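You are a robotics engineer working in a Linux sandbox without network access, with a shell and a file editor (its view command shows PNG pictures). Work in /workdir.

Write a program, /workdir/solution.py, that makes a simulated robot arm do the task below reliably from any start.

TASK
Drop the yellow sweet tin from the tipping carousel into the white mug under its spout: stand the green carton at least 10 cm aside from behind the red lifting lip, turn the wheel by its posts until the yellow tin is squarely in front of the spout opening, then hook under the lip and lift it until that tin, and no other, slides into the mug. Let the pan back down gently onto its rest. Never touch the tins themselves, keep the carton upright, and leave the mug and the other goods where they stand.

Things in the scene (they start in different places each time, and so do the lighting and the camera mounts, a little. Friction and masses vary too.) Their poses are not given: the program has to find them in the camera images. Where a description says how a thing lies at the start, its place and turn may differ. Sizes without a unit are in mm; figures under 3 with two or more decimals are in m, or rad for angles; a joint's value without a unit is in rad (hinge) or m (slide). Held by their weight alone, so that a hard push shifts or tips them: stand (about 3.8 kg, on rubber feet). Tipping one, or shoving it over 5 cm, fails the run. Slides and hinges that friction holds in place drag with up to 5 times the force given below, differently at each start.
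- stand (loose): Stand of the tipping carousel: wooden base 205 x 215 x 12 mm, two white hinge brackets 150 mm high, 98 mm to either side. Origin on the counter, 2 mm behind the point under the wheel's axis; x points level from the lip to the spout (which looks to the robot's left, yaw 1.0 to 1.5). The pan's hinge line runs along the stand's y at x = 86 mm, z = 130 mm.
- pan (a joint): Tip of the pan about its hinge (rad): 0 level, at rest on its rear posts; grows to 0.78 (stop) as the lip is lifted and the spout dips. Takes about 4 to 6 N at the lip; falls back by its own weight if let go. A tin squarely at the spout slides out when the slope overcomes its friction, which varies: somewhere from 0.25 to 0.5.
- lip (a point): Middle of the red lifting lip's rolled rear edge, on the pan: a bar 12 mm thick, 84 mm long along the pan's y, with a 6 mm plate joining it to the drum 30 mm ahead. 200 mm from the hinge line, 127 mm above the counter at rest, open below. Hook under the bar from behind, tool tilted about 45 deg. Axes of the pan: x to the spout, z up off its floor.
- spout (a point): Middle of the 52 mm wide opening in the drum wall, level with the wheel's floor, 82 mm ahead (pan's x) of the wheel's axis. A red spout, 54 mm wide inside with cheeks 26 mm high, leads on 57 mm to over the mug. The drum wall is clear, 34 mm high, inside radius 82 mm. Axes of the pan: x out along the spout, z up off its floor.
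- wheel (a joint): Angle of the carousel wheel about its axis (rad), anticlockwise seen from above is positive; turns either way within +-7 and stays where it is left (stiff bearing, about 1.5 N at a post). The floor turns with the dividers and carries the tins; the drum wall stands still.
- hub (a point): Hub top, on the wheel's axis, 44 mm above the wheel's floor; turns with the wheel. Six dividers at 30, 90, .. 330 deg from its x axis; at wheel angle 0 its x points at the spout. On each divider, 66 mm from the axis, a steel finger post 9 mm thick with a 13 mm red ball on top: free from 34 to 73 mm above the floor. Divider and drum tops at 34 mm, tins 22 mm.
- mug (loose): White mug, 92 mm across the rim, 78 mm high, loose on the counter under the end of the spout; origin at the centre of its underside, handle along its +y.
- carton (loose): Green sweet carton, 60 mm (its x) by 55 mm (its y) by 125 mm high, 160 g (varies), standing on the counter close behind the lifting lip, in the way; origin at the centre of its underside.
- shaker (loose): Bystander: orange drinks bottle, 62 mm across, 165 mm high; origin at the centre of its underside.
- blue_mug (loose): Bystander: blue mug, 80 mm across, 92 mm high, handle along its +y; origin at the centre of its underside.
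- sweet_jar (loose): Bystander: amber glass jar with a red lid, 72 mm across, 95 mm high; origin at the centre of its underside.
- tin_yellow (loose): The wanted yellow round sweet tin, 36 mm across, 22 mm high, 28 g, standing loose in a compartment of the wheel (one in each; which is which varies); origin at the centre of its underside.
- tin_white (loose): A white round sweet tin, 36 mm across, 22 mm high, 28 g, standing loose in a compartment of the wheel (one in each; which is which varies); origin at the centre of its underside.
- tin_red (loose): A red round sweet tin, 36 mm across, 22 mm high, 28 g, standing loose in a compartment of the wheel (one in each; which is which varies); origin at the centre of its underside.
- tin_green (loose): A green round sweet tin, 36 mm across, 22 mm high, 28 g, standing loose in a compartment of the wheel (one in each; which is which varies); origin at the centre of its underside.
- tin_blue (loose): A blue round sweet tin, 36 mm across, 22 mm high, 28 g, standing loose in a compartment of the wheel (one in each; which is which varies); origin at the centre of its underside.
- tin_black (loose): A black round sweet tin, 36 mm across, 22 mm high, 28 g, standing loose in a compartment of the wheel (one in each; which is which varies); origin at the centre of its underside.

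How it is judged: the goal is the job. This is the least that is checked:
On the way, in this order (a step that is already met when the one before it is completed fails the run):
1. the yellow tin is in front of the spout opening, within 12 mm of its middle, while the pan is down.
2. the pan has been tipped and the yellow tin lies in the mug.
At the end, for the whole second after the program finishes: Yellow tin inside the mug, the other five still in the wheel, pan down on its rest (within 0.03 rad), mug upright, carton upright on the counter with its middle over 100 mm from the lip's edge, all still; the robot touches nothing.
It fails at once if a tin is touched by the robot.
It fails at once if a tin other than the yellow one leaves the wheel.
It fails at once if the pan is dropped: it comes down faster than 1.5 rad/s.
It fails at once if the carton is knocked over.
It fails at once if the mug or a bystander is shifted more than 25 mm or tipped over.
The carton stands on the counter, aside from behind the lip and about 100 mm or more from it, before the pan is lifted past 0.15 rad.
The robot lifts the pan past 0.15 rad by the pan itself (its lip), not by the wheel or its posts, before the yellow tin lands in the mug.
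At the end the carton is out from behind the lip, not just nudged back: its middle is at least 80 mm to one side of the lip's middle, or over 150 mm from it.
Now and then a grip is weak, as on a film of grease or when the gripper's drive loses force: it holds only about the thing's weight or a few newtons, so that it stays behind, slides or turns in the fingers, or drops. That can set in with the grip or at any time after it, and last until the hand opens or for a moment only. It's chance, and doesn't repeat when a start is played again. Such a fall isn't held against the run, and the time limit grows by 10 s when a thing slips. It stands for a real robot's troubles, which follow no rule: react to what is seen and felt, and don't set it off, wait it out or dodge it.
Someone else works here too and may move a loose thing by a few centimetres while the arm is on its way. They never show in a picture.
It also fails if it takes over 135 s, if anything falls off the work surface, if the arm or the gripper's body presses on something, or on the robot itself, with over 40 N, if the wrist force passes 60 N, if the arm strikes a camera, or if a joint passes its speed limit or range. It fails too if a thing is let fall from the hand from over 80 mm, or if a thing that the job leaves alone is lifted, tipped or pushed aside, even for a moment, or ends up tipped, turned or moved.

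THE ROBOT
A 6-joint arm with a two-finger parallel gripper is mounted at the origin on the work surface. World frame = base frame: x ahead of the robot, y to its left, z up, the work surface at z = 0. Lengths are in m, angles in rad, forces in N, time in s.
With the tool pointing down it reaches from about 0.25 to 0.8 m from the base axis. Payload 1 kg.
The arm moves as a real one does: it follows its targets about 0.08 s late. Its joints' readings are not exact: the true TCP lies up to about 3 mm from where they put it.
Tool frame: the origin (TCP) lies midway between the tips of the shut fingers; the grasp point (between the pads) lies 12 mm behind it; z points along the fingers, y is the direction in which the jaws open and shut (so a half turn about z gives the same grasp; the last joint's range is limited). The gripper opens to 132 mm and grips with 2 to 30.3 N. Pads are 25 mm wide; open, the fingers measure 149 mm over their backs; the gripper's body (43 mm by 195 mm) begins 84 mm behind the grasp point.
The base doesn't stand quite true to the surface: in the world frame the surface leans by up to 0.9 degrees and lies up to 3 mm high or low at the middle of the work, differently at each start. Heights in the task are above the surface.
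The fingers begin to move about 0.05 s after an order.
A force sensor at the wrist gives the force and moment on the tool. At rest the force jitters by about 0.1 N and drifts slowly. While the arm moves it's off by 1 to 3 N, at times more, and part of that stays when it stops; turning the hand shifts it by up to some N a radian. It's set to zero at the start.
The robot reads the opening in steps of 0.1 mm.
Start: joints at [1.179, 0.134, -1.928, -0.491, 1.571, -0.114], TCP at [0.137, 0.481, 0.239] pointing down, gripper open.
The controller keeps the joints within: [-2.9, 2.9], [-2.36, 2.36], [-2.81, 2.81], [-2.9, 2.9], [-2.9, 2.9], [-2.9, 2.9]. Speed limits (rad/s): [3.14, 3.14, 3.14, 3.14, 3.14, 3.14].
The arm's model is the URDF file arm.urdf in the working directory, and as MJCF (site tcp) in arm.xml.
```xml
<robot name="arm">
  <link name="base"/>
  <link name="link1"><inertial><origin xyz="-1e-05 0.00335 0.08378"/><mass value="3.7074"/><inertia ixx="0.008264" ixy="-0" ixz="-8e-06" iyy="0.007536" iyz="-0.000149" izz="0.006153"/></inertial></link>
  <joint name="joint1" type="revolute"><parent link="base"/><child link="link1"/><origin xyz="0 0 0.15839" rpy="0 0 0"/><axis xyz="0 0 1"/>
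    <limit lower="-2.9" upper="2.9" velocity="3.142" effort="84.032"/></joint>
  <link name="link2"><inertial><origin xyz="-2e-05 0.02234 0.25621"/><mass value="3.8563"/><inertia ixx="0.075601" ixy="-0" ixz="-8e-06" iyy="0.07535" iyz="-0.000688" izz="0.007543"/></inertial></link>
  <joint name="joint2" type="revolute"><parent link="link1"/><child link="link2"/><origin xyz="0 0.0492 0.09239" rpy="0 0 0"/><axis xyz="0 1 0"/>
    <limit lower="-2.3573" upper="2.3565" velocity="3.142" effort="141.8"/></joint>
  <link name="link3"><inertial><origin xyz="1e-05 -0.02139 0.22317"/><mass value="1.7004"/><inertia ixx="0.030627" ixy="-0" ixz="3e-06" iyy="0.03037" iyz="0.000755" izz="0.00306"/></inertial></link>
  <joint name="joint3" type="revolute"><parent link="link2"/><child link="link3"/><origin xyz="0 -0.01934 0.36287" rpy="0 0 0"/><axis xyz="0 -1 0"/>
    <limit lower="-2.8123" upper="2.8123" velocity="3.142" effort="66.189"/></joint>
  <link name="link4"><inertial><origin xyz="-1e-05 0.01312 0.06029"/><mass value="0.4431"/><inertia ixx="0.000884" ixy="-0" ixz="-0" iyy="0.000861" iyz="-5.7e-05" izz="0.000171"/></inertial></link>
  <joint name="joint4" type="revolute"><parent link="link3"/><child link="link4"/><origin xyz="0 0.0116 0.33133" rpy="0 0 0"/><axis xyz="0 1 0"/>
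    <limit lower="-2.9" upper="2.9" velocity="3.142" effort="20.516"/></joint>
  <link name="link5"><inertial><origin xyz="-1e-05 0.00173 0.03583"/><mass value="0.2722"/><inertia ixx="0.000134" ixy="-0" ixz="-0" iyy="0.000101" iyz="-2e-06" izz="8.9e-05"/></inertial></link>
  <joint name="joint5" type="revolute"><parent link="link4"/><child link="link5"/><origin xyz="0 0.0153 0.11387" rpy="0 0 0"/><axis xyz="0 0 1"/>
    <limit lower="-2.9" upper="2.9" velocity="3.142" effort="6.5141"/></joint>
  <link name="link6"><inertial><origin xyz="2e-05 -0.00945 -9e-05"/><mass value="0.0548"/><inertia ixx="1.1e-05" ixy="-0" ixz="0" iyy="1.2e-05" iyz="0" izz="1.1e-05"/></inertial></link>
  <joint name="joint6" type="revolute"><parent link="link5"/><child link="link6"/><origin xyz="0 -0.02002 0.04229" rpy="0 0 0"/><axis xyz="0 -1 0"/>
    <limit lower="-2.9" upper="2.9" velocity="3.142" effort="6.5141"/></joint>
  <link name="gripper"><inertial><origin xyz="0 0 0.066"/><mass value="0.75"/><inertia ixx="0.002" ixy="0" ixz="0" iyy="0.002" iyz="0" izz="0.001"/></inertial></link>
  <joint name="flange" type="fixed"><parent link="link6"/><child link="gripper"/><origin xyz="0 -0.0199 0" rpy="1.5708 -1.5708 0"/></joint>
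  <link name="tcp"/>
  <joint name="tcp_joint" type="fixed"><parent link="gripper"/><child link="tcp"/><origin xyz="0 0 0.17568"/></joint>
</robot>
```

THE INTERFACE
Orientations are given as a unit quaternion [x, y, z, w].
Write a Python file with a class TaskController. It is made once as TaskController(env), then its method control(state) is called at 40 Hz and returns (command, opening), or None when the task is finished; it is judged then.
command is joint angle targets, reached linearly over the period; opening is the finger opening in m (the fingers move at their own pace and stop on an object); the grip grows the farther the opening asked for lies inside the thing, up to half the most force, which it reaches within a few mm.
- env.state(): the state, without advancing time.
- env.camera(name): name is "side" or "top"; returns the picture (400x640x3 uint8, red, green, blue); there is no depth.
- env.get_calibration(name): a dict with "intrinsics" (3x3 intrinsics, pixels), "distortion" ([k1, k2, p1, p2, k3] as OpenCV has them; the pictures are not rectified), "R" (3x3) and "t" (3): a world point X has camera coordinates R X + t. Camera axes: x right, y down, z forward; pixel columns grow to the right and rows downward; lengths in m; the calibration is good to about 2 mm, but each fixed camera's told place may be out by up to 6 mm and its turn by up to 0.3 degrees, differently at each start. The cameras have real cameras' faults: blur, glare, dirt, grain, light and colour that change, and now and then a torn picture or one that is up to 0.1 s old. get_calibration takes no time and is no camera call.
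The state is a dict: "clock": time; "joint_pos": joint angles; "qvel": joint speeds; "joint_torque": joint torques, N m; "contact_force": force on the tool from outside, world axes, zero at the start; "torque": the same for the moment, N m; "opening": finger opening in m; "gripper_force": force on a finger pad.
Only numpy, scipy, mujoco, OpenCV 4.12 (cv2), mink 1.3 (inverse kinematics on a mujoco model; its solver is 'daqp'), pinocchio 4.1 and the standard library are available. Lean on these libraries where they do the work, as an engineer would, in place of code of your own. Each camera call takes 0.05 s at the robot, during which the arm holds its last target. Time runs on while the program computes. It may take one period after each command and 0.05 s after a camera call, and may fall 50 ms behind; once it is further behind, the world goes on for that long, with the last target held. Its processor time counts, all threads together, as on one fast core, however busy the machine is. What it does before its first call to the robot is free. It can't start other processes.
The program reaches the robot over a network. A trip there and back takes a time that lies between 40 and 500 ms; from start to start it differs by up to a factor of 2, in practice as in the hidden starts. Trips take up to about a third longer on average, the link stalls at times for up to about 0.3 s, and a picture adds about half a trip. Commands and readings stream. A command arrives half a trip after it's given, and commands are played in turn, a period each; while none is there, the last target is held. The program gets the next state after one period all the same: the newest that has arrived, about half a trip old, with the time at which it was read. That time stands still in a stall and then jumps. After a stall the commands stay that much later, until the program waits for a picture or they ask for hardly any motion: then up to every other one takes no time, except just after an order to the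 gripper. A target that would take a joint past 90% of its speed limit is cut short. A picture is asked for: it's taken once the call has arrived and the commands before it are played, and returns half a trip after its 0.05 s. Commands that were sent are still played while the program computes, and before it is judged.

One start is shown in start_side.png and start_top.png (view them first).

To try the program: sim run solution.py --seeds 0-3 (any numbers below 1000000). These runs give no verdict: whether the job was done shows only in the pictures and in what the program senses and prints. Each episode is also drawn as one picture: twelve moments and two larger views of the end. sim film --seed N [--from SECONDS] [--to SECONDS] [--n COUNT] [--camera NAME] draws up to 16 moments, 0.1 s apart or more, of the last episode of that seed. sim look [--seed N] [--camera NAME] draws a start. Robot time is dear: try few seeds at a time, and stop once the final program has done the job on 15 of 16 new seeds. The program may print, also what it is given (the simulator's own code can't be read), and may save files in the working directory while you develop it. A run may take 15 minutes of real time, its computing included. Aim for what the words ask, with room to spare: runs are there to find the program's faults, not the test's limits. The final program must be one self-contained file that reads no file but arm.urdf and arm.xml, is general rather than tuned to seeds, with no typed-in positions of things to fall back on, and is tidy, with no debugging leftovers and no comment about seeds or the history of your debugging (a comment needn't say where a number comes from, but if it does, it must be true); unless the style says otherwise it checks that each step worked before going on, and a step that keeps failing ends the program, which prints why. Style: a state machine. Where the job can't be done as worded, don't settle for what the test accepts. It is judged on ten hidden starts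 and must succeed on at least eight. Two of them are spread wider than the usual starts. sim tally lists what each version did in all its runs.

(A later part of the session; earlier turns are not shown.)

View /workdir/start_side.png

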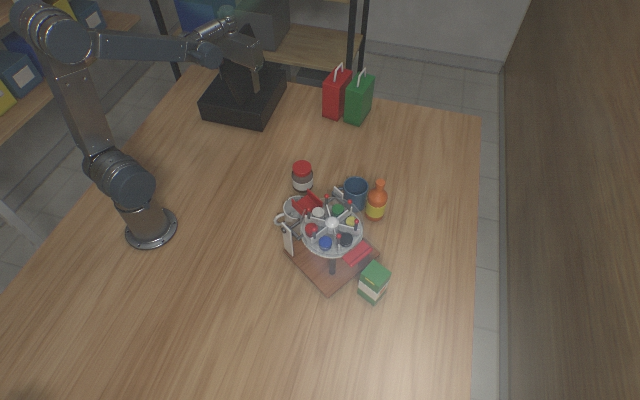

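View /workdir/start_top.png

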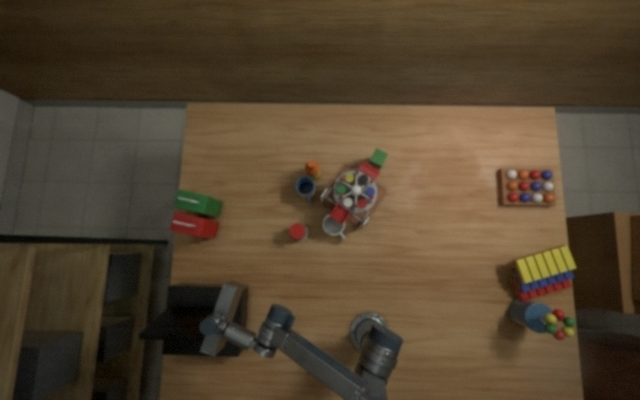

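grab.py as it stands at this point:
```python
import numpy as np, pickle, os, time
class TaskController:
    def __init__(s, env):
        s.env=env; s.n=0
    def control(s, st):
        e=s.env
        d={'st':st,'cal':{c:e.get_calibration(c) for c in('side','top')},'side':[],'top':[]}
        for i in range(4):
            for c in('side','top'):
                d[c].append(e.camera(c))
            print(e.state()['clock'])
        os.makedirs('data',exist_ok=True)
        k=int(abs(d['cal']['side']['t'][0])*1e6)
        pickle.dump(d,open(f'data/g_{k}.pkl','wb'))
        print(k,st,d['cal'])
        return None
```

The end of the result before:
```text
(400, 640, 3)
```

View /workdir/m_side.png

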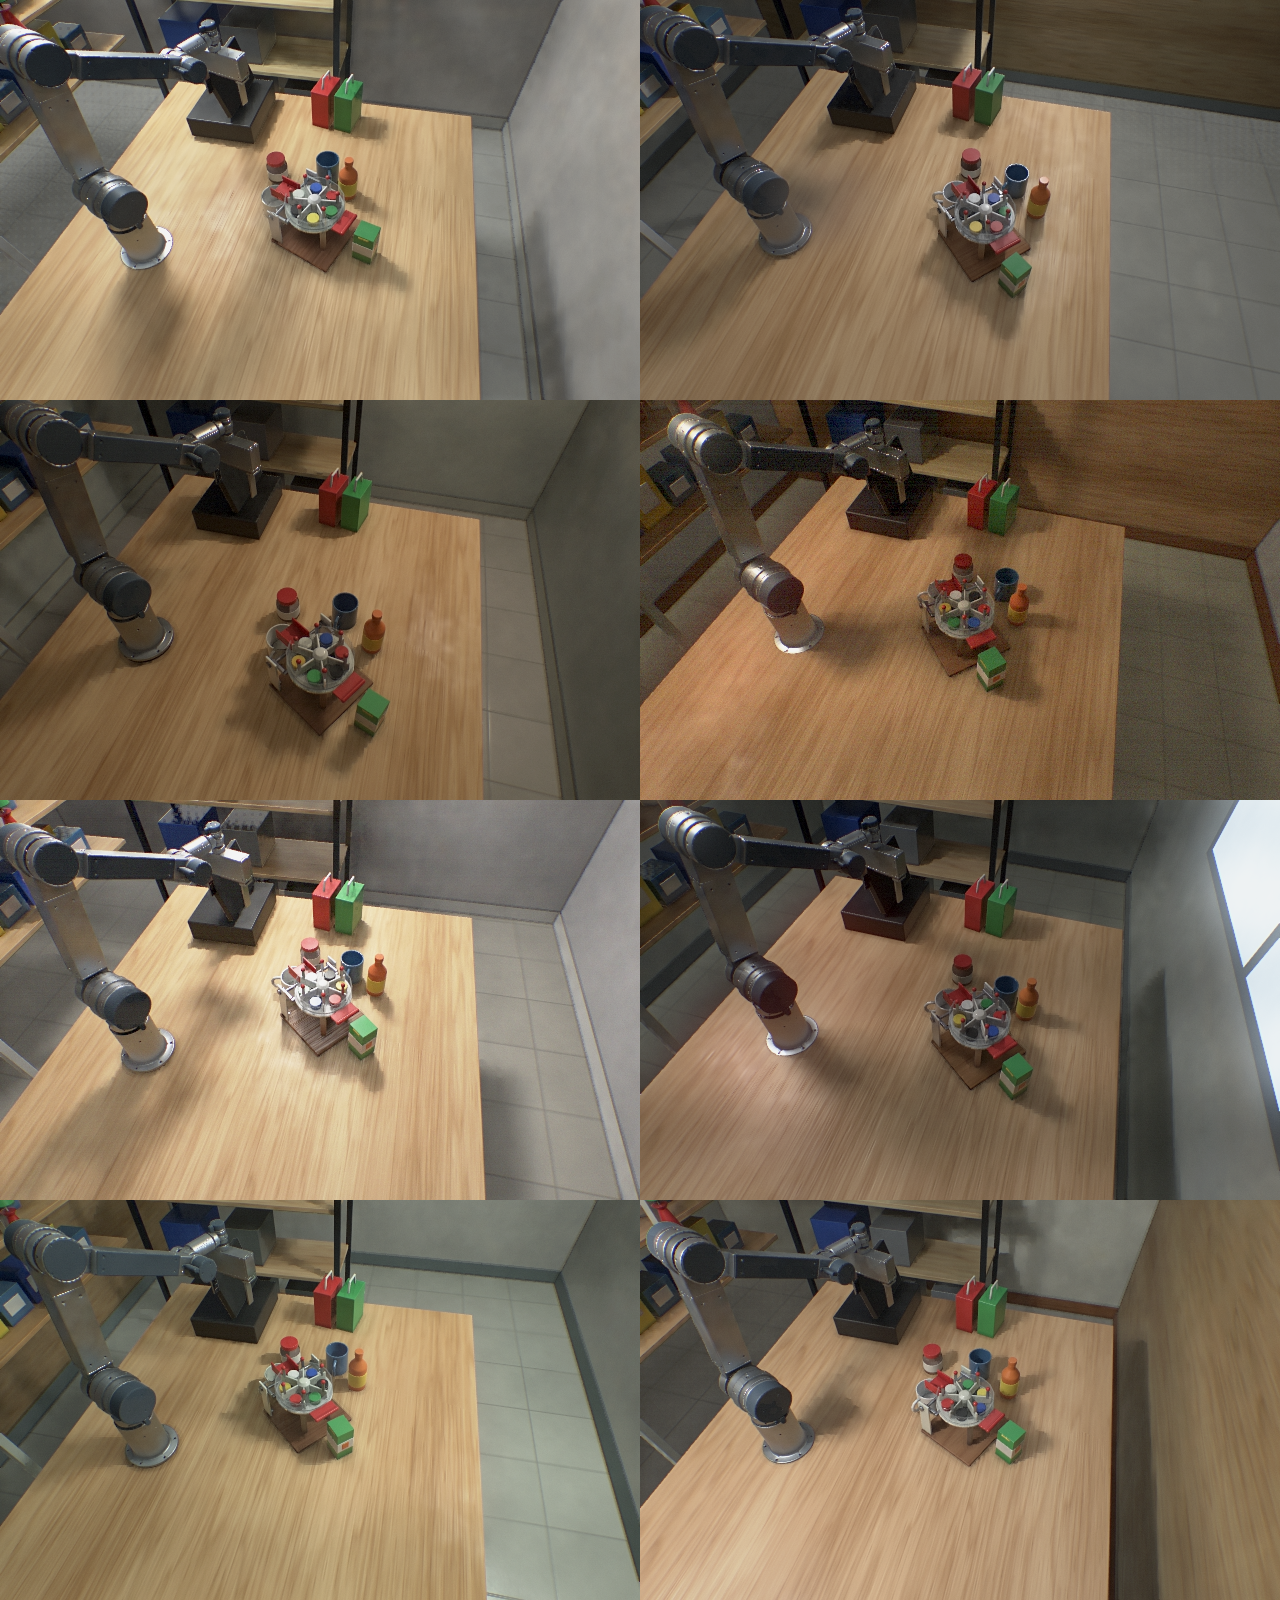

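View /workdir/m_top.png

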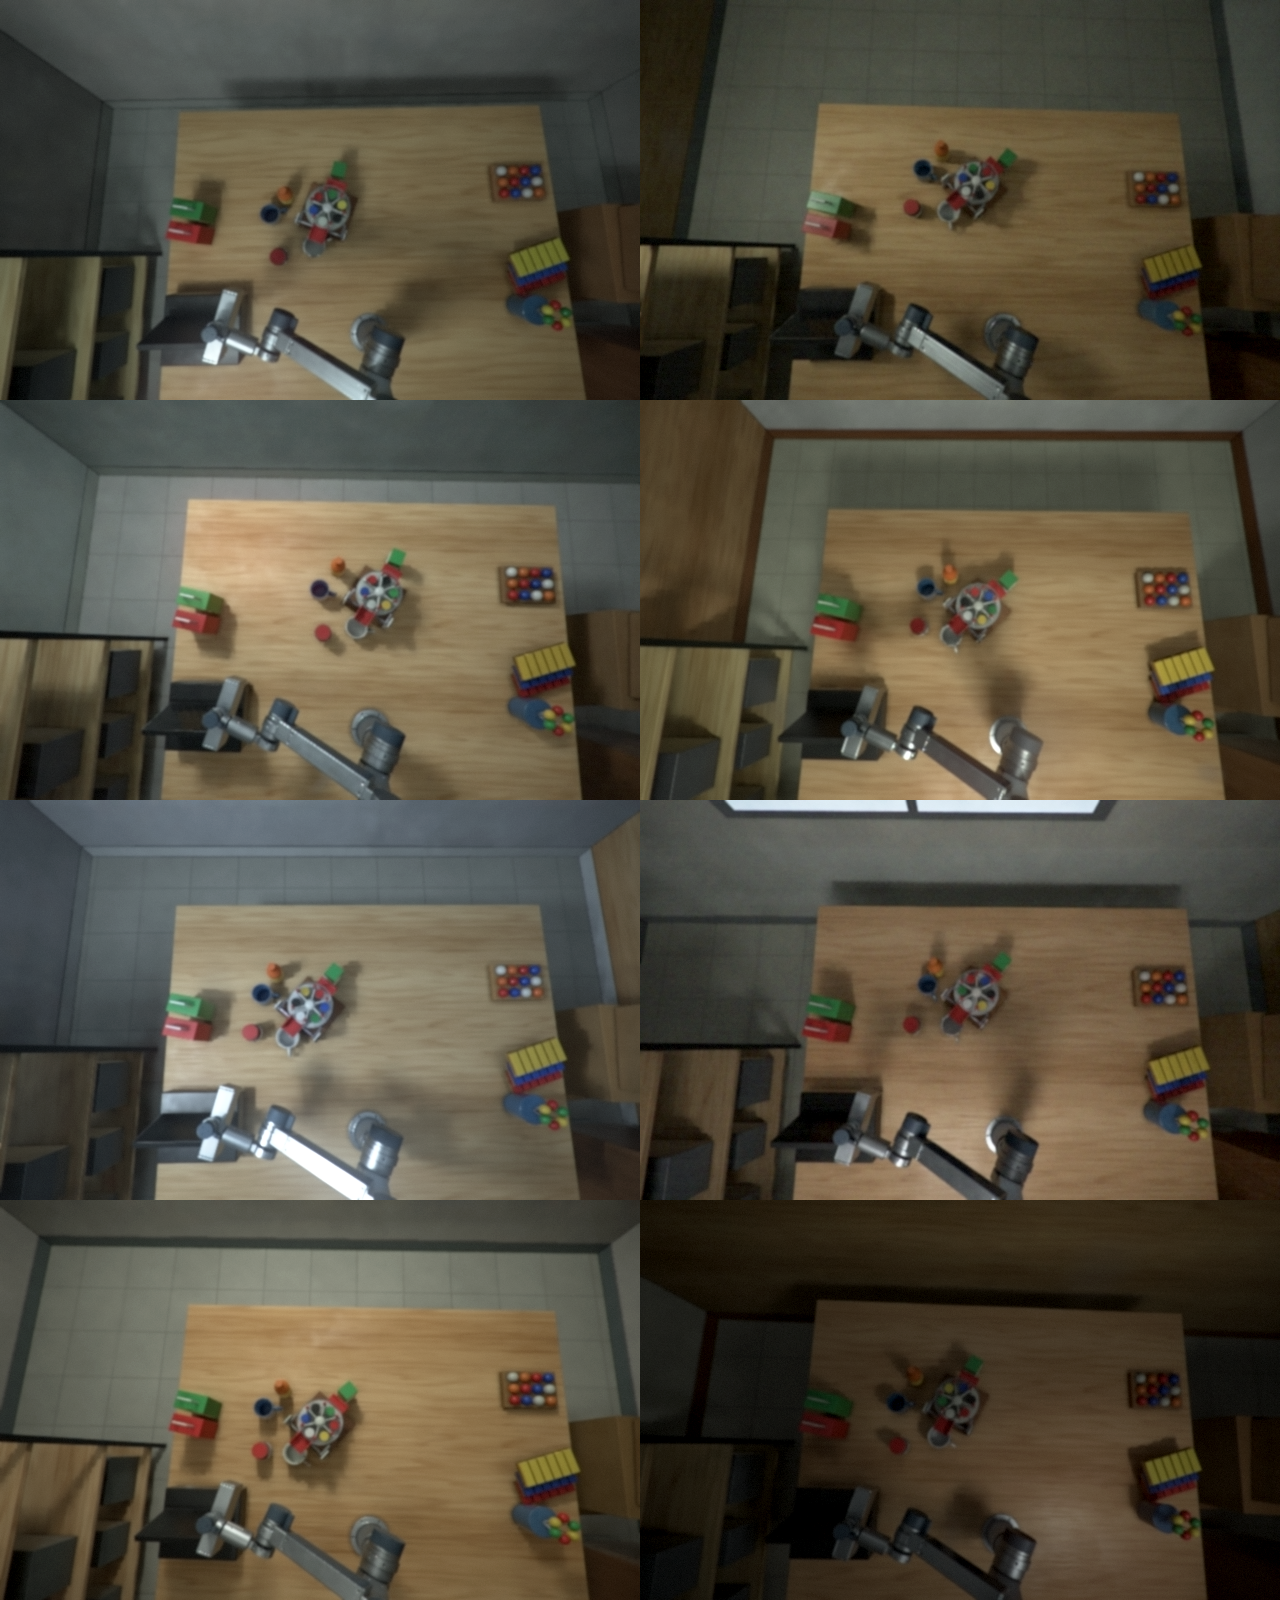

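```bash
cd /workdir; sed -i 's/range(4)/range(2)/; s/print(k,st,d\[.cal.\])/print(k)/; /print(e.state/d' grab.py; time sim run grab.py --seeds 1-15 > grab.log; grep -E "seed|^    [0-9]+$" grab.log | paste - -
```

```text
seed 1: ran (3.49 s)	    550781
seed 2: ran (2.94 s)	    565783
seed 3: ran (3.11 s)	    541439
seed 4: ran (3.99 s)	    527155
seed 5: ran (3.29 s)	    540387
seed 6: ran (3.45 s)	    544115
seed 7: ran (3.28 s)	    532173
seed 8: ran (3.0 s)	    553347
seed 9: ran (3.01 s)	    563962
seed 10: ran (3.31 s)	    561163
seed 11: ran (3.75 s)	    535632
seed 12: ran (3.25 s)	    555014
seed 13: ran (3.57 s)	    548963
seed 14: ran (3.48 s)	    548646
seed 15: ran (3.1 s)	    565769

real	0m48.452s
user	0m0.030s
sys	0m0.017s
```

```bash
cd /workdir; python - <<'E'
import re,os,pickle,cv2,numpy as np
ks=[554245]+[int(x) for x in re.findall(r'^    (\d+)$',open('grab.log').read(),re.M)]
for i,k in enumerate(ks): os.rename(f'data/g_{k}.pkl',f'data/s{i}.pkl')
def rect(im,cal,z,x0=.25,x1=.8,y0=-.25,y1=.3,n=330):
    X,Y=np.meshgrid(np.linspace(x1,x0,n),np.linspace(y1,y0,n),indexing='ij')
    P=np.c_[X.ravel(),Y.ravel(),np.full(X.size,z)]
    uv=cv2.projectPoints(P,cv2.Rodrigues(cal['R'])[0],cal['t'],cal['intrinsics'],cal['distortion'])[0].reshape(n,n,2).astype('f4')
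    return cv2.remap(im,uv,None,cv2.INTER_CUBIC)[...,::-1]
for c in('side','top'):
    T=[]
    for i in range(16):
        d=pickle.load(open(f'data/s{i}.pkl','rb'));cal=d['cal'][c]
        print(c,i,(-cal['R'].T@cal['t']).round(3),np.abs(d[c][0].astype(float)-d[c][1]).mean().round(1),d[c][0][150:250,270:370].mean((0,1)).round())
        T.append(rect(d[c][0],cal,.13))
    cv2.imwrite(f'm_{c}.png',np.vstack([np.hstack(T[i*4:i*4+4]) for i in range(4)]))
E
```

View /workdir/m_side.png

View /workdir/m_top.png

```text
side 0 [ 0.694 -0.531  0.996] 1.1 [152. 126. 107.]
side 1 [ 0.706 -0.508  1.012] 1.7 [129. 109.  90.]
side 2 [ 0.687 -0.516  1.028] 1.2 [129. 108.  92.]
side 3 [ 0.659 -0.504  0.997] 2.9 [141. 108.  79.]
side 4 [ 0.718 -0.533  1.031] 5.6 [108.  79.  57.]
side 5 [ 0.677 -0.525  1.009] 4.7 [160. 143. 126.]
side 6 [ 0.705 -0.525  1.011] 8.3 [102.  82.  68.]
side 7 [ 0.668 -0.54   1.013] 3.0 [134. 118.  94.]
side 8 [ 0.714 -0.52   1.038] 2.5 [128. 107.  91.]
side 9 [ 0.717 -0.501  1.023] 1.9 [142. 125. 114.]
side 10 [ 0.722 -0.51   1.034] 9.5 [110.  95.  83.]
side 11 [ 0.695 -0.52   1.044] 23.6 [162. 134. 110.]
side 12 [ 0.667 -0.497  1.039] 4.9 [112. 103.  84.]
side 13 [ 0.689 -0.521  1.026] 1.3 [130. 110.  91.]
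side 14 [ 0.678 -0.52   1.022] 6.1 [169. 142. 119.]
side 15 [ 0.686 -0.523  1.019] 2.6 [110.  96.  80.]
top 0 [0.342 0.169 1.253] 1.2 [149. 130. 108.]
top 1 [0.34  0.191 1.273] 1.4 [91. 82. 64.]
top 2 [0.333 0.194 1.275] 2.7 [88. 75. 53.]
top 3 [0.33  0.185 1.272] 1.5 [156. 134. 105.]
top 4 [0.337 0.18  1.279] 2.6 [105.  88.  65.]
top 5 [0.335 0.186 1.261] 2.0 [126. 119. 106.]
top 6 [0.375 0.173 1.268] 3.3 [93. 75. 59.]
top 7 [0.313 0.165 1.255] 1.4 [137. 114.  83.]
top 8 [0.363 0.2   1.267] 3.6 [56. 45. 32.]
top 9 [0.348 0.196 1.277] 3.1 [203. 177. 142.]
top 10 [0.374 0.173 1.284] 1.5 [147. 122. 100.]
top 11 [0.324 0.188 1.278] 1.6 [205. 188. 155.]
top 12 [0.332 0.206 1.264] 1.3 [156. 131. 102.]
top 13 [0.37  0.182 1.279] 1.9 [113.  95.  74.]
top 14 [0.347 0.197 1.267] 14.5 [122. 112.  91.]
top 15 [0.329 0.179 1.273] 1.4 [137. 119.  92.]
```

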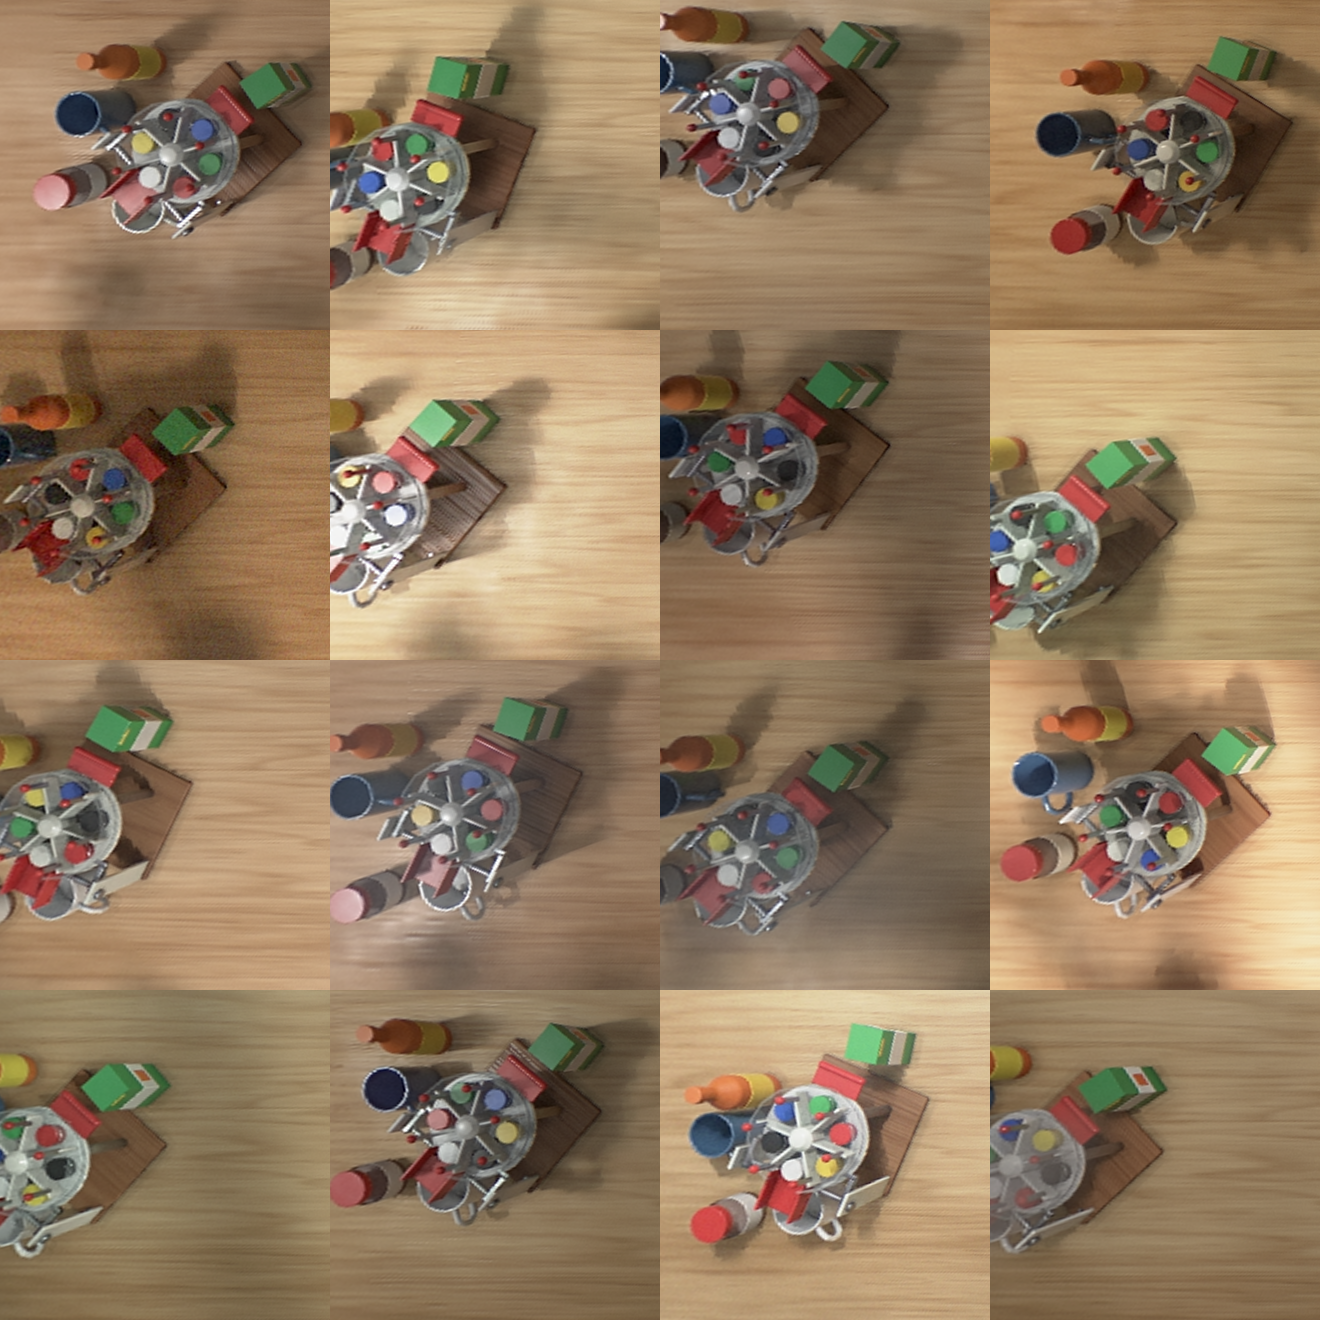

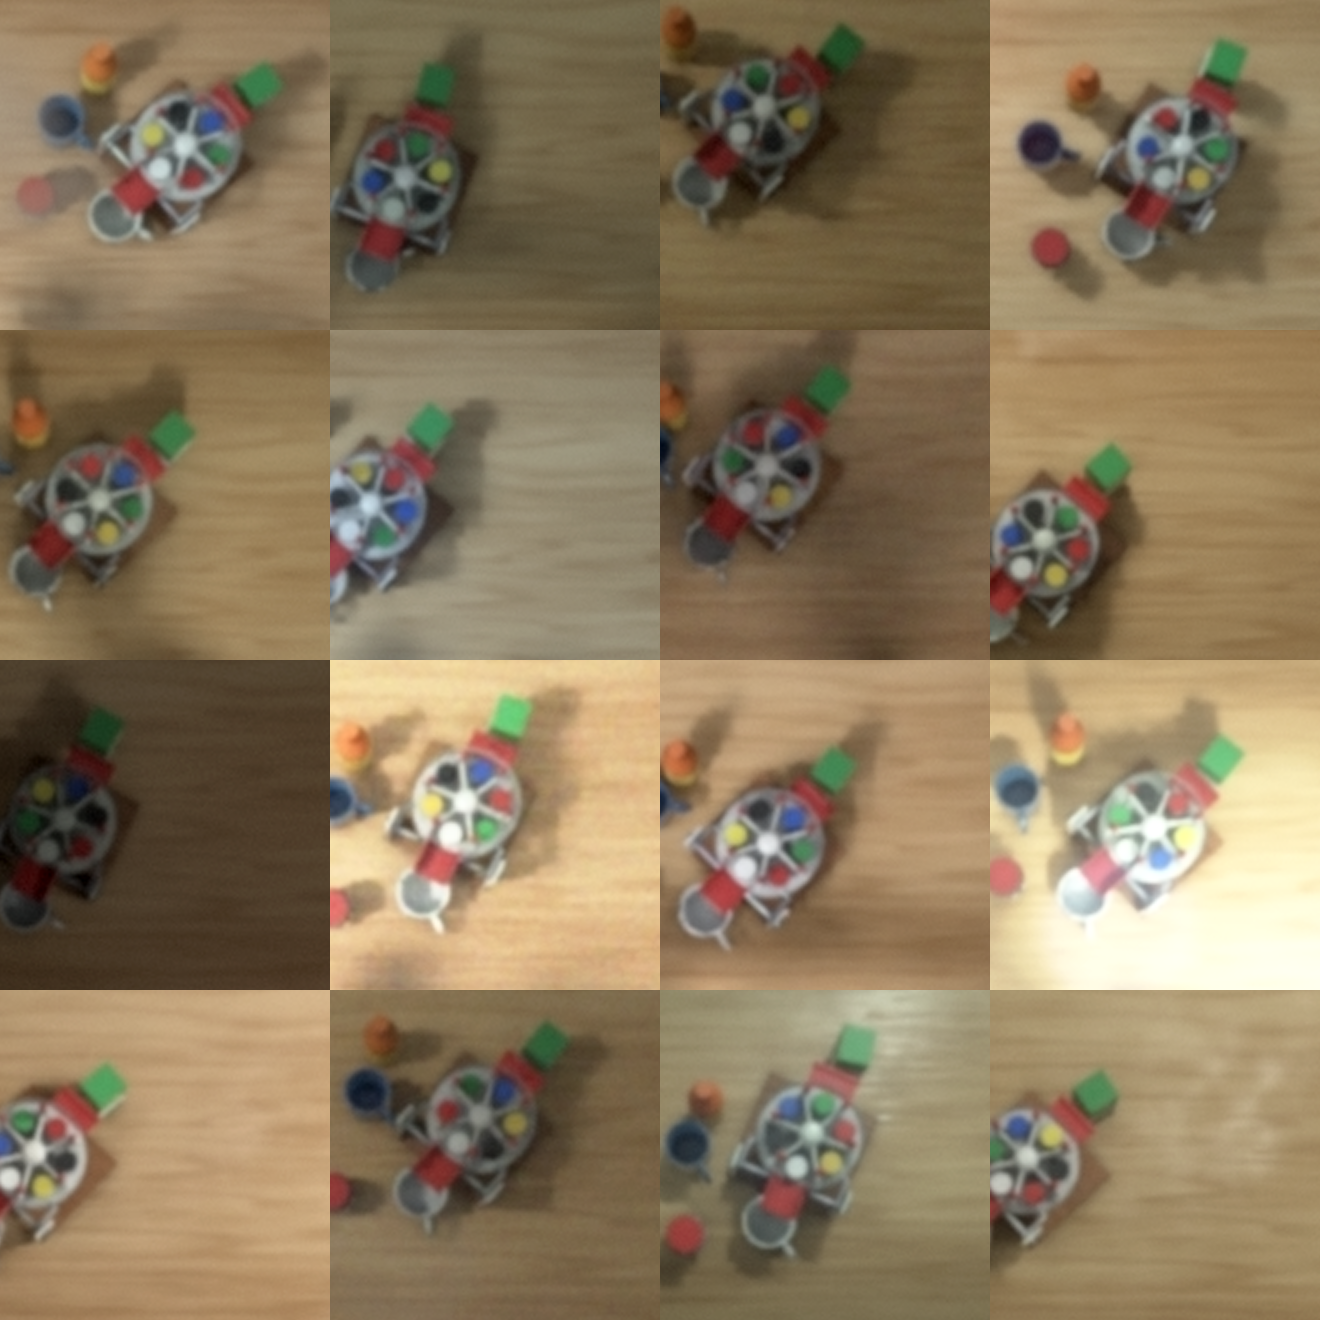

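```bash
cd /workdir; cat > vis.py <<'E'
import cv2
import numpy as np
cv2.setNumThreads(1)
G=dict(floor=.130,base_x=0.0,br_x=.086,br_w=.040,pan_r=.086,pan_t=.008,hub_r=.016,hub_h=.040,div_t=.004,div_r=.079,ball=.0665,
       lip0=-.120,lip1=-.084,lipz=.130,sp0=.084,sp1=.141,sp_w=.030,mug_x=.160,tin_r=.054,post_r=.066)
AXIS_X=.002
def rot_z(a):
    c,s=np.cos(a),np.sin(a)
    return np.array([[c,-s,0],[s,c,0],[0,0,1.]])
def polar(r,a,z=0.):
    return np.array([r*np.cos(a),r*np.sin(a),z])
def box(x0,x1,y0,y1,z0,z1):
    return np.array([[x,y,z] for x in(x0,x1) for y in(y0,y1) for z in(z0,z1)])
def cylinder(x,y,r,z0,z1,n=20):
    a=np.arange(n)*2*np.pi/n
    return np.vstack([np.c_[x+r*np.cos(a),y+r*np.sin(a),np.full(n,z)] for z in {z0,z1}])
def sphere(c,r):
    return np.vstack([cylinder(c[0],c[1],r*np.cos(e),c[2]+r*np.sin(e),c[2]+r*np.sin(e),10) for e in(-1.1,-.55,0,.55,1.1)])

class View:
    def __init__(s,image,cal):
        s.K=cal['intrinsics'];s.R=cal['R'];s.t=cal['t'];s.eye=-s.R.T@s.t
        s.rgb=cv2.undistort(image,s.K,cal['distortion']).astype(np.float32)
        s.clear=np.ones(image.shape[:2],np.uint8)
    def project(s,P):
        q=(P@s.R.T+s.t)@s.K.T
        return q[...,:2]/q[...,2:]
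    def sample(s,img,P):
        return cv2.remap(img,s.project(P).astype(np.float32),None,cv2.INTER_LINEAR)

CELL=.004
XS=np.arange(.15,.92,CELL);YS=np.arange(-.45,.55,CELL)
def plan(view,z):
    X,Y=np.meshgrid(XS,YS,indexing='ij')
    rgb=view.sample(view.rgb,np.dstack([X,Y,np.full_like(X,z)]))
    l=np.log(cv2.GaussianBlur(rgb,(0,0),.7)+8)
    return l[...,0]-l[...,1],l[...,1]-l[...,2]
def find_stand(views):
    red=grey=0
    for v in views:
        rg,gb=plan(v,.135)
        rg0,gb0=np.median(rg),np.median(gb)
        red=red+np.clip(((rg-gb)-(rg0-gb0)-.15)/.4,0,1)/len(views)
        grey=grey+np.clip(1.5*(1-(rg+gb)/(rg0+gb0)),0,1)/len(views)
    g=np.arange(-42,43)*CELL
    X,Y=np.meshgrid(g,g,indexing='ij')
    r=np.hypot(X,Y)
    disc=(r<.085)/(r<.085).sum()
    round_=cv2.filter2D(grey.astype('f4'),-1,disc.astype('f4'))
    best=(-9,)
    for yaw in np.radians(np.arange(0,360,6)):
        x,y=X*np.cos(yaw)+Y*np.sin(yaw)+AXIS_X,Y*np.cos(yaw)-X*np.sin(yaw)
        k=0
        for cx,hx,hy in((-.102,.018,.042),(.112,.028,.030)):
            inner=(abs(x-cx)<hx)&(abs(y)<hy);rim=(abs(x-cx)<hx+.016)&(abs(y)<hy+.016)&~inner
            k=k+inner/inner.sum()-rim/rim.sum()
        sc=cv2.filter2D(red.astype('f4'),-1,k.astype('f4'))*round_
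        i,j=np.unravel_index(sc.argmax(),sc.shape)
        best=max(best,(sc[i,j],XS[i],YS[j],yaw))
    return best

(TABLE,BASE,BRACKET,MUG,MUG_IN,PAN,LIP,BAR,SPOUT,CHEEK,HUB,HUB_TOP,DIV_TOP,POST,BALL)=range(15)
FLOOR0,DIV0,TIN_SIDE0,TIN0,NLAB=15,21,27,33,39
def stand_parts(p,eye):
    """p: axis x, y, yaw, wheel angle in the world, 6 x tin offset (radial, tangential)"""
    g=G;f=g['floor']
    Rs=rot_z(p[2]);o=np.array([p[0],p[1],0]);os_=o-Rs[:,0]*AXIS_X
    fixed=[(BASE,box(g['base_x']-.1025,g['base_x']+.1025,-.1075,.1075,0,.012)),
      (MUG,cylinder(g['mug_x'],0,.046,0,.078)),(MUG_IN,cylinder(g['mug_x'],0,.041,.078,.078))]
    fixed+=[(BRACKET,box(g['br_x']-g['br_w']/2,g['br_x']+g['br_w']/2,y-.003,y+.003,.012,.150)) for y in(-.098,.098)]
    fixed+=[(LIP,box(g['lip0']+.006,g['lip1'],-.042,.042,g['lipz']-.006,g['lipz'])),(BAR,box(g['lip0']+.001,g['lip0']+.011,-.042,.042,g['lipz']-.008,g['lipz']+.002)),
      (PAN,cylinder(AXIS_X,0,g['pan_r'],f-g['pan_t'],f,32)),(SPOUT,box(g['sp0'],g['sp1'],-g['sp_w'],g['sp_w'],f-.003,f))]
    fixed+=[(CHEEK,box(g['sp0']-.004,g['sp1'],s*(g['sp_w']-.003),s*g['sp_w'],f,f+.026)) for s in(-1,1)]
    parts=[(l,P@Rs.T+os_) for l,P in fixed]
    low=[];mid=[];high=[];top=[]
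    for k in range(6):
        a=p[3]+k*np.pi/3;Rk=rot_z(a);Rd=rot_z(a+np.pi/6)
        sector=np.array([[0,0,f]]+[polar(.076,b,f) for b in np.linspace(-np.pi/6,np.pi/6,5)])
        parts.append((FLOOR0+k,sector@Rk.T+o))
        c=Rk@[g['tin_r']+p[4+2*k],p[5+2*k],0]+o
        low.append((TIN_SIDE0+k,cylinder(c[0],c[1],.018,f,f+.022)))
        mid.append((TIN0+k,cylinder(c[0],c[1],.018,f+.022,f+.022)))
        t=g['div_t']/2
        low.append((DIV0+k,box(.012,g['div_r'],-t,t,f,f+.022)@Rd.T+o))
        high.append((DIV0+k,box(.012,g['div_r'],-t,t,f+.022,f+.034)@Rd.T+o))
        top.append((DIV_TOP,box(.012,g['div_r'],-t,t,f+.034,f+.034)@Rd.T+o))
    low.append((HUB,cylinder(p[0],p[1],g['hub_r'],f,f+.022)))
    high.append((HUB,cylinder(p[0],p[1],g['hub_r'],f+.022,f+.034)))
    far=lambda part:-np.linalg.norm(part[1].mean(0)[:2]-eye[:2])
    parts+=sorted(low,key=far)+mid+sorted(high,key=far)+top
    parts.append((HUB_TOP,cylinder(p[0],p[1],g['hub_r'],f+.034,f+g['hub_h'])))
    for k in range(6):
        c=o+polar(g['post_r'],p[3]+(k+.5)*np.pi/3,f+g['ball'])
        parts+=[(POST,cylinder(c[0],c[1],.0045,f+.034,c[2],8)),(BALL,sphere(c,.0065))]
    return parts

SS=4
MIX=np.array([[.2,.2,.2],[.7,-.7,0],[.35,.35,-.7]],np.float32)
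class Fit:
    def __init__(s,view,model,p,nlab,blur,region):
        s.view,s.model,s.nlab,s.blur=view,model,nlab,blur
        hulls=[view.project(P) for P in region]
        uv=np.vstack(hulls)
        s.lo=np.maximum(np.floor(uv.min(0)).astype(int)-4,0);s.hi=np.minimum(np.ceil(uv.max(0)).astype(int)+5,view.rgb.shape[1::-1])
        s.w,s.h=s.hi-s.lo
        win=np.s_[s.lo[1]:s.hi[1],s.lo[0]:s.hi[0]]
        m=np.zeros((s.h,s.w),np.uint8)
        for h in hulls: cv2.fillConvexPoly(m,cv2.convexHull(np.round(h-s.lo).astype(np.int32)),1)
        s.mask=(m&view.clear[win])>0
        s.seen=s.mask.sum()/m.sum()
        s.img=view.rgb[win]
        s.data=s.img[s.mask]@MIX.T
    def labels(s,p):
        lab=np.zeros((s.h*SS,s.w*SS),np.uint8)
        parts=s.model(p,s.view.eye)
        uv=s.view.project(np.vstack([P for _,P in parts]))
        uv=np.round(((uv-s.lo+.5)*SS-.5)*16).astype(np.int32)
        i=0
        for l,P in parts:
            cv2.fillConvexPoly(lab,cv2.convexHull(uv[i:i+len(P)]),l,cv2.LINE_8,4);i+=len(P)
        return lab
    def soften(s,big):
        return cv2.GaussianBlur(cv2.resize(big,(s.w,s.h),interpolation=cv2.INTER_AREA),(0,0),s.blur)
    def shares(s,p):
        lab=s.labels(p)
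        cell=(np.arange(s.h*SS)//SS*s.w)[:,None]+np.arange(s.w*SS)//SS
        A=np.bincount((cell*s.nlab+lab).ravel(),minlength=s.h*s.w*s.nlab).reshape(s.h,s.w,s.nlab).astype(np.float32)/SS**2
        return cv2.GaussianBlur(A,(0,0),s.blur)[s.mask]
    def colours(s,p):
        A=s.shares(p);w=np.ones(len(A),np.float32)
        prior=(A.T@s.data)/(A.sum(0)[:,None]+1e-3)
        for _ in range(2):
            Aw=A*w[:,None]
            C=np.linalg.solve(Aw.T@A+.5*np.eye(s.nlab),Aw.T@s.data+.5*prior).astype(np.float32)
            r=s.data-A@C;e=(r**2).sum(1);s.scale=max(np.median(e),1.)
            w=1/(1+e/(4*s.scale))
        s.C,s.A=C,A
        s.misfit=np.sqrt(e).mean()/np.linalg.norm(s.data-s.data.mean(0),axis=1).mean()
        return r,w
    def render(s,p):
        lut=np.zeros((256,1,3),np.float32);lut[:s.nlab,0]=s.C
        return s.soften(cv2.LUT(cv2.merge([s.labels(p)]*3),lut))[s.mask]
    def refine(s,p,steps,stiff,iters):
        p=np.array(p,float);free=np.nonzero(steps)[0]
        for it in range(iters):
            r,w=s.colours(p)
            J=[]
            for i in free:
                d=np.zeros(len(p));d[i]=steps[i]
                Ji=(s.render(p+d)-s.render(p-d))/2
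                J.append(Ji)
            J=np.stack(J,-1)
            Aw=s.A*w[:,None]
            J=J-(s.A@np.linalg.solve(Aw.T@s.A+.5*np.eye(s.nlab),Aw.T@J.reshape(len(w),-1))).reshape(J.shape)
            Jw=(J*w[:,None,None]).reshape(-1,len(free))/s.scale
            k=stiff[free]
            dx=np.linalg.solve(Jw.T@J.reshape(-1,len(free))+np.diag(k+1e-2),Jw.T@r.ravel()-k*p[free]/steps[free])
            dx=np.clip(1.3*dx,-3,3)
            p[free]+=dx*steps[free]
            if abs(dx).max()<.15:break
        s.colours(p);s.iters=it+1
        return p
def stand_region(p):
    Rs=rot_z(p[2]);o=np.array([p[0],p[1],0]);f=G['floor']
    return [cylinder(p[0],p[1],.086,f-.004,f+.034),cylinder(p[0],p[1],.076,f,f+.075),
            box(-.132,-.08,-.052,.052,f-.005,f)@Rs.T+o,box(.08,.149,-.04,.04,f,f+.026)@Rs.T+o]
BLUR={'side':.6,'top':1.2}
RIGID=np.r_[.0015,.0015,.015,.025,np.zeros(12)];ALL=np.r_[RIGID[:4],np.full(12,.0015)]
STIFF=np.r_[np.zeros(4),np.full(12,.5)]
def fit_stand(view,name,x,y,yaw):
    p=np.r_[x,y,yaw,0,np.zeros(12)]
    F=Fit(view,stand_parts,p,NLAB,BLUR[name]+.5,stand_region(p))
    def cost(a):
        p[3]=a;F.colours(p);return F.misfit
    p[3]=min(np.arange(6)*np.pi/18,key=cost)
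    p=F.refine(p,RIGID,STIFF,6)
    F=Fit(view,stand_parts,p,NLAB,BLUR[name],stand_region(p))
    p=F.refine(p,ALL,STIFF,5)
    return p,F
E
cat > t1.py <<'E'
from vis import *
import pickle,time
np.set_printoptions(precision=1,suppress=True,linewidth=200)
T={'side':[],'top':[]};res={}
for i in range(16):
    d=pickle.load(open(f'data/s{i}.pkl','rb'))
    V={c:View(d[c][0],d['cal'][c]) for c in T}
    t=time.time();b=find_stand(V.values());print(i,np.round(b,3).tolist(),round(time.time()-t,2))
    for c in T:
        t=time.time();p,F=fit_stand(V[c],c,*b[1:]);res[i,c]=p
        print('   ',c,p[:2]*1e3,np.degrees(p[2:4]),p[4:]*1e3,round(F.misfit,2),F.iters,round(time.time()-t,2))
        m=F.img.copy();m[F.mask]=F.render(p)@np.linalg.inv(MIX).T
        z=np.hstack([F.img,m]);z=z*255/np.percentile(F.img,99.5)
        T[c].append(cv2.resize(np.clip(z,0,255).astype('u1')[...,::-1],(600,300),interpolation=cv2.INTER_CUBIC))
pickle.dump(res,open('res.pkl','wb'))
for c in T: cv2.imwrite(f'm_{c}.png',np.vstack([np.hstack(T[c][i*3:i*3+3]) for i in range(4)]))
E
OMP_NUM_THREADS=1 python t1.py
```

View /workdir/m_side.png

```text
0 [1.181, 0.55, -0.006, 2.304] 0.51
    side [547.8  -7.2] [132.9  16.8] [-0.7 -4.1  3.3 -4.3  3.6 -4.4  2.  -3.9  3.  -4.3  2.8 -4.1] 0.41 5 2.25
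    top [554.7  -6.5] [132.8  16.5] [ 2.5 -6.5  3.5 -3.2  4.5 -2.9  3.  -5.   9.6 -2.4  6.9 -4.6] 0.24 5 1.78
1 [0.96, 0.506, 0.17, 2.723] 0.42
    side [508.9 160.9] [159.   35.9] [2.2 0.3 2.1 2.5 3.3 2.  0.1 1.  3.3 2.9 2.7 2.3] 0.38 5 2.26
    top [502.8 174.4] [159.   36.6] [ 1.6  1.8  2.6  2.6  4.6  1.7 -1.   2.7  2.7  2.2  3.1  1.4] 0.24 5 1.39
2 [1.162, 0.614, 0.126, 2.304] 0.48
    side [613.  127.4] [135.2  16.2] [ 6.  -1.2  4.  -2.3  3.4 -2.4  0.3 -2.4  3.6 -1.2  2.9 -1.6] 0.47 5 2.08
    top [614.  127.1] [134.7  15. ] [-1.8 -2.6 -2.6  0.8  4.2  0.3  0.1 -1.3  4.  -0.   6.4 -1.3] 0.3 5 1.36
3 [1.188, 0.55, -0.018, 2.618] 0.38
    side [550.5 -16.7] [148.2  22.9] [ 3.   4.2  1.7  3.8  0.9  4.3  1.8  7.1  2.8  6.1 -0.2  7.1] 0.4 5 2.47
    top [549.6 -16.8] [149.7  23.4] [0.8 4.3 0.1 6.4 5.  4.3 2.6 3.9 6.9 5.6 5.8 3.8] 0.3 5 1.89
4 [1.158, 0.518, 0.138, 2.304] 0.41
    side [515.1 136.6] [134.   15.6] [ 3.  -2.9  1.6 -2.7  3.1 -1.9  3.7 -0.7  2.9 -0.7  3.5 -1.9] 0.39 3 1.0
    top [515.2 135.4] [132.7  15.7] [ 2.9 -1.3 -0.1  1.2  4.5 -1.4  4.4 -1.8 -0.  -1.8  2.1 -1.7] 0.25 5 1.78
5 [1.002, 0.506, 0.23, 2.409] 0.5
    side [505.2 229.5] [141.1  13.5] [2.7 6.4 4.4 6.9 3.8 5.7 6.8 4.2 2.4 6.4 3.2 6.7] 0.5 5 2.65
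    top [506.7 229.8] [139.4  13.8] [ 2.   4.5 -4.   6.6  3.6  6.1  3.   5.3  3.4  4.5  5.5  5.7] 0.28 5 2.14
6 [1.167, 0.57, 0.122, 2.513] 0.45
    side [575.8 129.1] [142.2  29.6] [ 2.1 -8.5  1.6 -8.5  2.6 -6.7  2.7 -6.   2.  -6.8  3.  -7.9] 0.35 5 1.95
    top [572.1 122.8] [142.4  28.8] [ 4.3 -7.3  3.5 -5.1  4.7 -4.7  4.  -5.4  1.1 -8.8  6.3 -4.7] 0.24 5 1.71
7 [1.179, 0.442, 0.21, 2.409] 0.33
    side [441.  212.4] [138.4  15.6] [1.2 1.5 2.8 2.6 2.5 2.6 2.4 4.5 3.8 3.8 3.2 2. ] 0.39 4 1.12
    top [444.8 208.8] [138.8  15.8] [-2.9  4.   1.5  2.6  2.5  2.8  3.9  2.5  3.1  1.4 -1.7  0.8] 0.29 5 1.33
8 [1.105, 0.53, 0.194, 2.618] 0.34
    side [530.1 190.2] [154.1  39.6] [ 2.7 -6.   2.2 -5.3  2.9 -4.9  1.5 -4.4 -2.6 -0.7  2.6 -5.9] 0.36 5 2.21
    top [532.5 195.1] [151.4  39.2] [ 1.8 -3.5  2.3 -3.5  4.5 -3.6  1.2 -6.7 -5.3 -2.5  2.3 -3.5] 0.32 5 2.07
9 [0.898, 0.554, 0.074, 2.723] 0.4
    side [550.   74.2] [155.9  37.3] [-6.3 -1.7  3.  -2.1  4.  -4.   2.2 -3.2  3.6 -3.3  1.2 -3.2] 0.49 5 1.86
    top [560.1  75.2] [154.9  36.4] [-2.9 -1.4  4.1 -0.4  3.9 -1.5  3.6 -1.5  4.7 -3.4  5.9 -3.2] 0.3 5 1.29
10 [1.165, 0.494, 0.126, 2.304] 0.29
    side [489.4 129.4] [136.4  16. ] [ 2.3 -0.1  3.7  0.4  3.6 -0.   3.6  0.8  3.3  0.8  4.2 -0.3] 0.37 3 1.04
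    top [492.8 119. ] [135.7  15.8] [ 5.2 -0.4  3.9 -0.1  4.9 -0.   1.   0.5  6.2  2.3  4.7  0.3] 0.24 5 1.31
11 [1.116, 0.526, 0.03, 2.304] 0.28
    side [525.6  30.7] [132.3   7.6] [-1.2  4.6  2.5  3.8  3.4  2.4  1.6  6.7  3.2  6.5  3.8  5.2] 0.36 5 1.84
    top [519.5  31.3] [129.9   8.1] [ 6.9  5.9  2.6  1.   5.6  3.  -0.3  3.8  3.6  3.2  7.5  5. ] 0.32 5 1.26
12 [1.167, 0.522, 0.246, 2.304] 0.32
    side [517.1 244.9] [137.1  15.3] [3.3 1.2 1.8 0.9 1.7 2.6 3.3 4.6 0.9 2.  3.4 1.4] 0.31 5 1.55
    top [525.3 244.4] [135.6  15. ] [ 1.1  2.1  5.   1.3  3.3  1.2  5.   2.  -3.6 -0.8  1.9  1.2] 0.27 5 1.63
13 [1.16, 0.582, 0.05, 2.409] 0.28
    side [576.4  48.8] [140.1  12.7] [ 0.1  5.6  2.8  7.7  3.8  5.6  2.6 -1.5  3.7  6.4  2.   6.1] 0.46 5 1.5
    top [584.9  51.2] [140.1  13.7] [-2.8  3.2 -0.7  7.1  3.7  5.2  2.   3.9  3.5  4.7  6.9  5.2] 0.29 5 1.19
14 [1.123, 0.554, 0.042, 2.723] 0.31
    side [555.5  43.1] [157.3  38.9] [ 3.2 -3.3  2.4 -2.   2.4 -2.2  2.5 -1.6  3.3 -1.8  1.9 -2.5] 0.33 5 1.44
    top [555.6  51.4] [156.8  37.7] [ 3.3  0.7 -2.5  1.9  4.5 -1.3  3.3 -1.4  1.8 -2.5 -2.6 -0.8] 0.26 5 1.47
15 [1.084, 0.514, 0.238, 2.304] 0.29
    side [513.1 235.7] [133.4  13.8] [ 2.3 -2.1  3.4 -2.4  1.7 -1.1  2.   0.5  1.4  0.6  4.7 -1.3] 0.36 3 0.88
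    top [514.5 238.8] [132.5  13.7] [ 0.1  0.2  6.2 -0.9  2.9 -0.6  3.2 -1.1 -4.1  0.7  4.1 -0.3] 0.26 5 1.28
```

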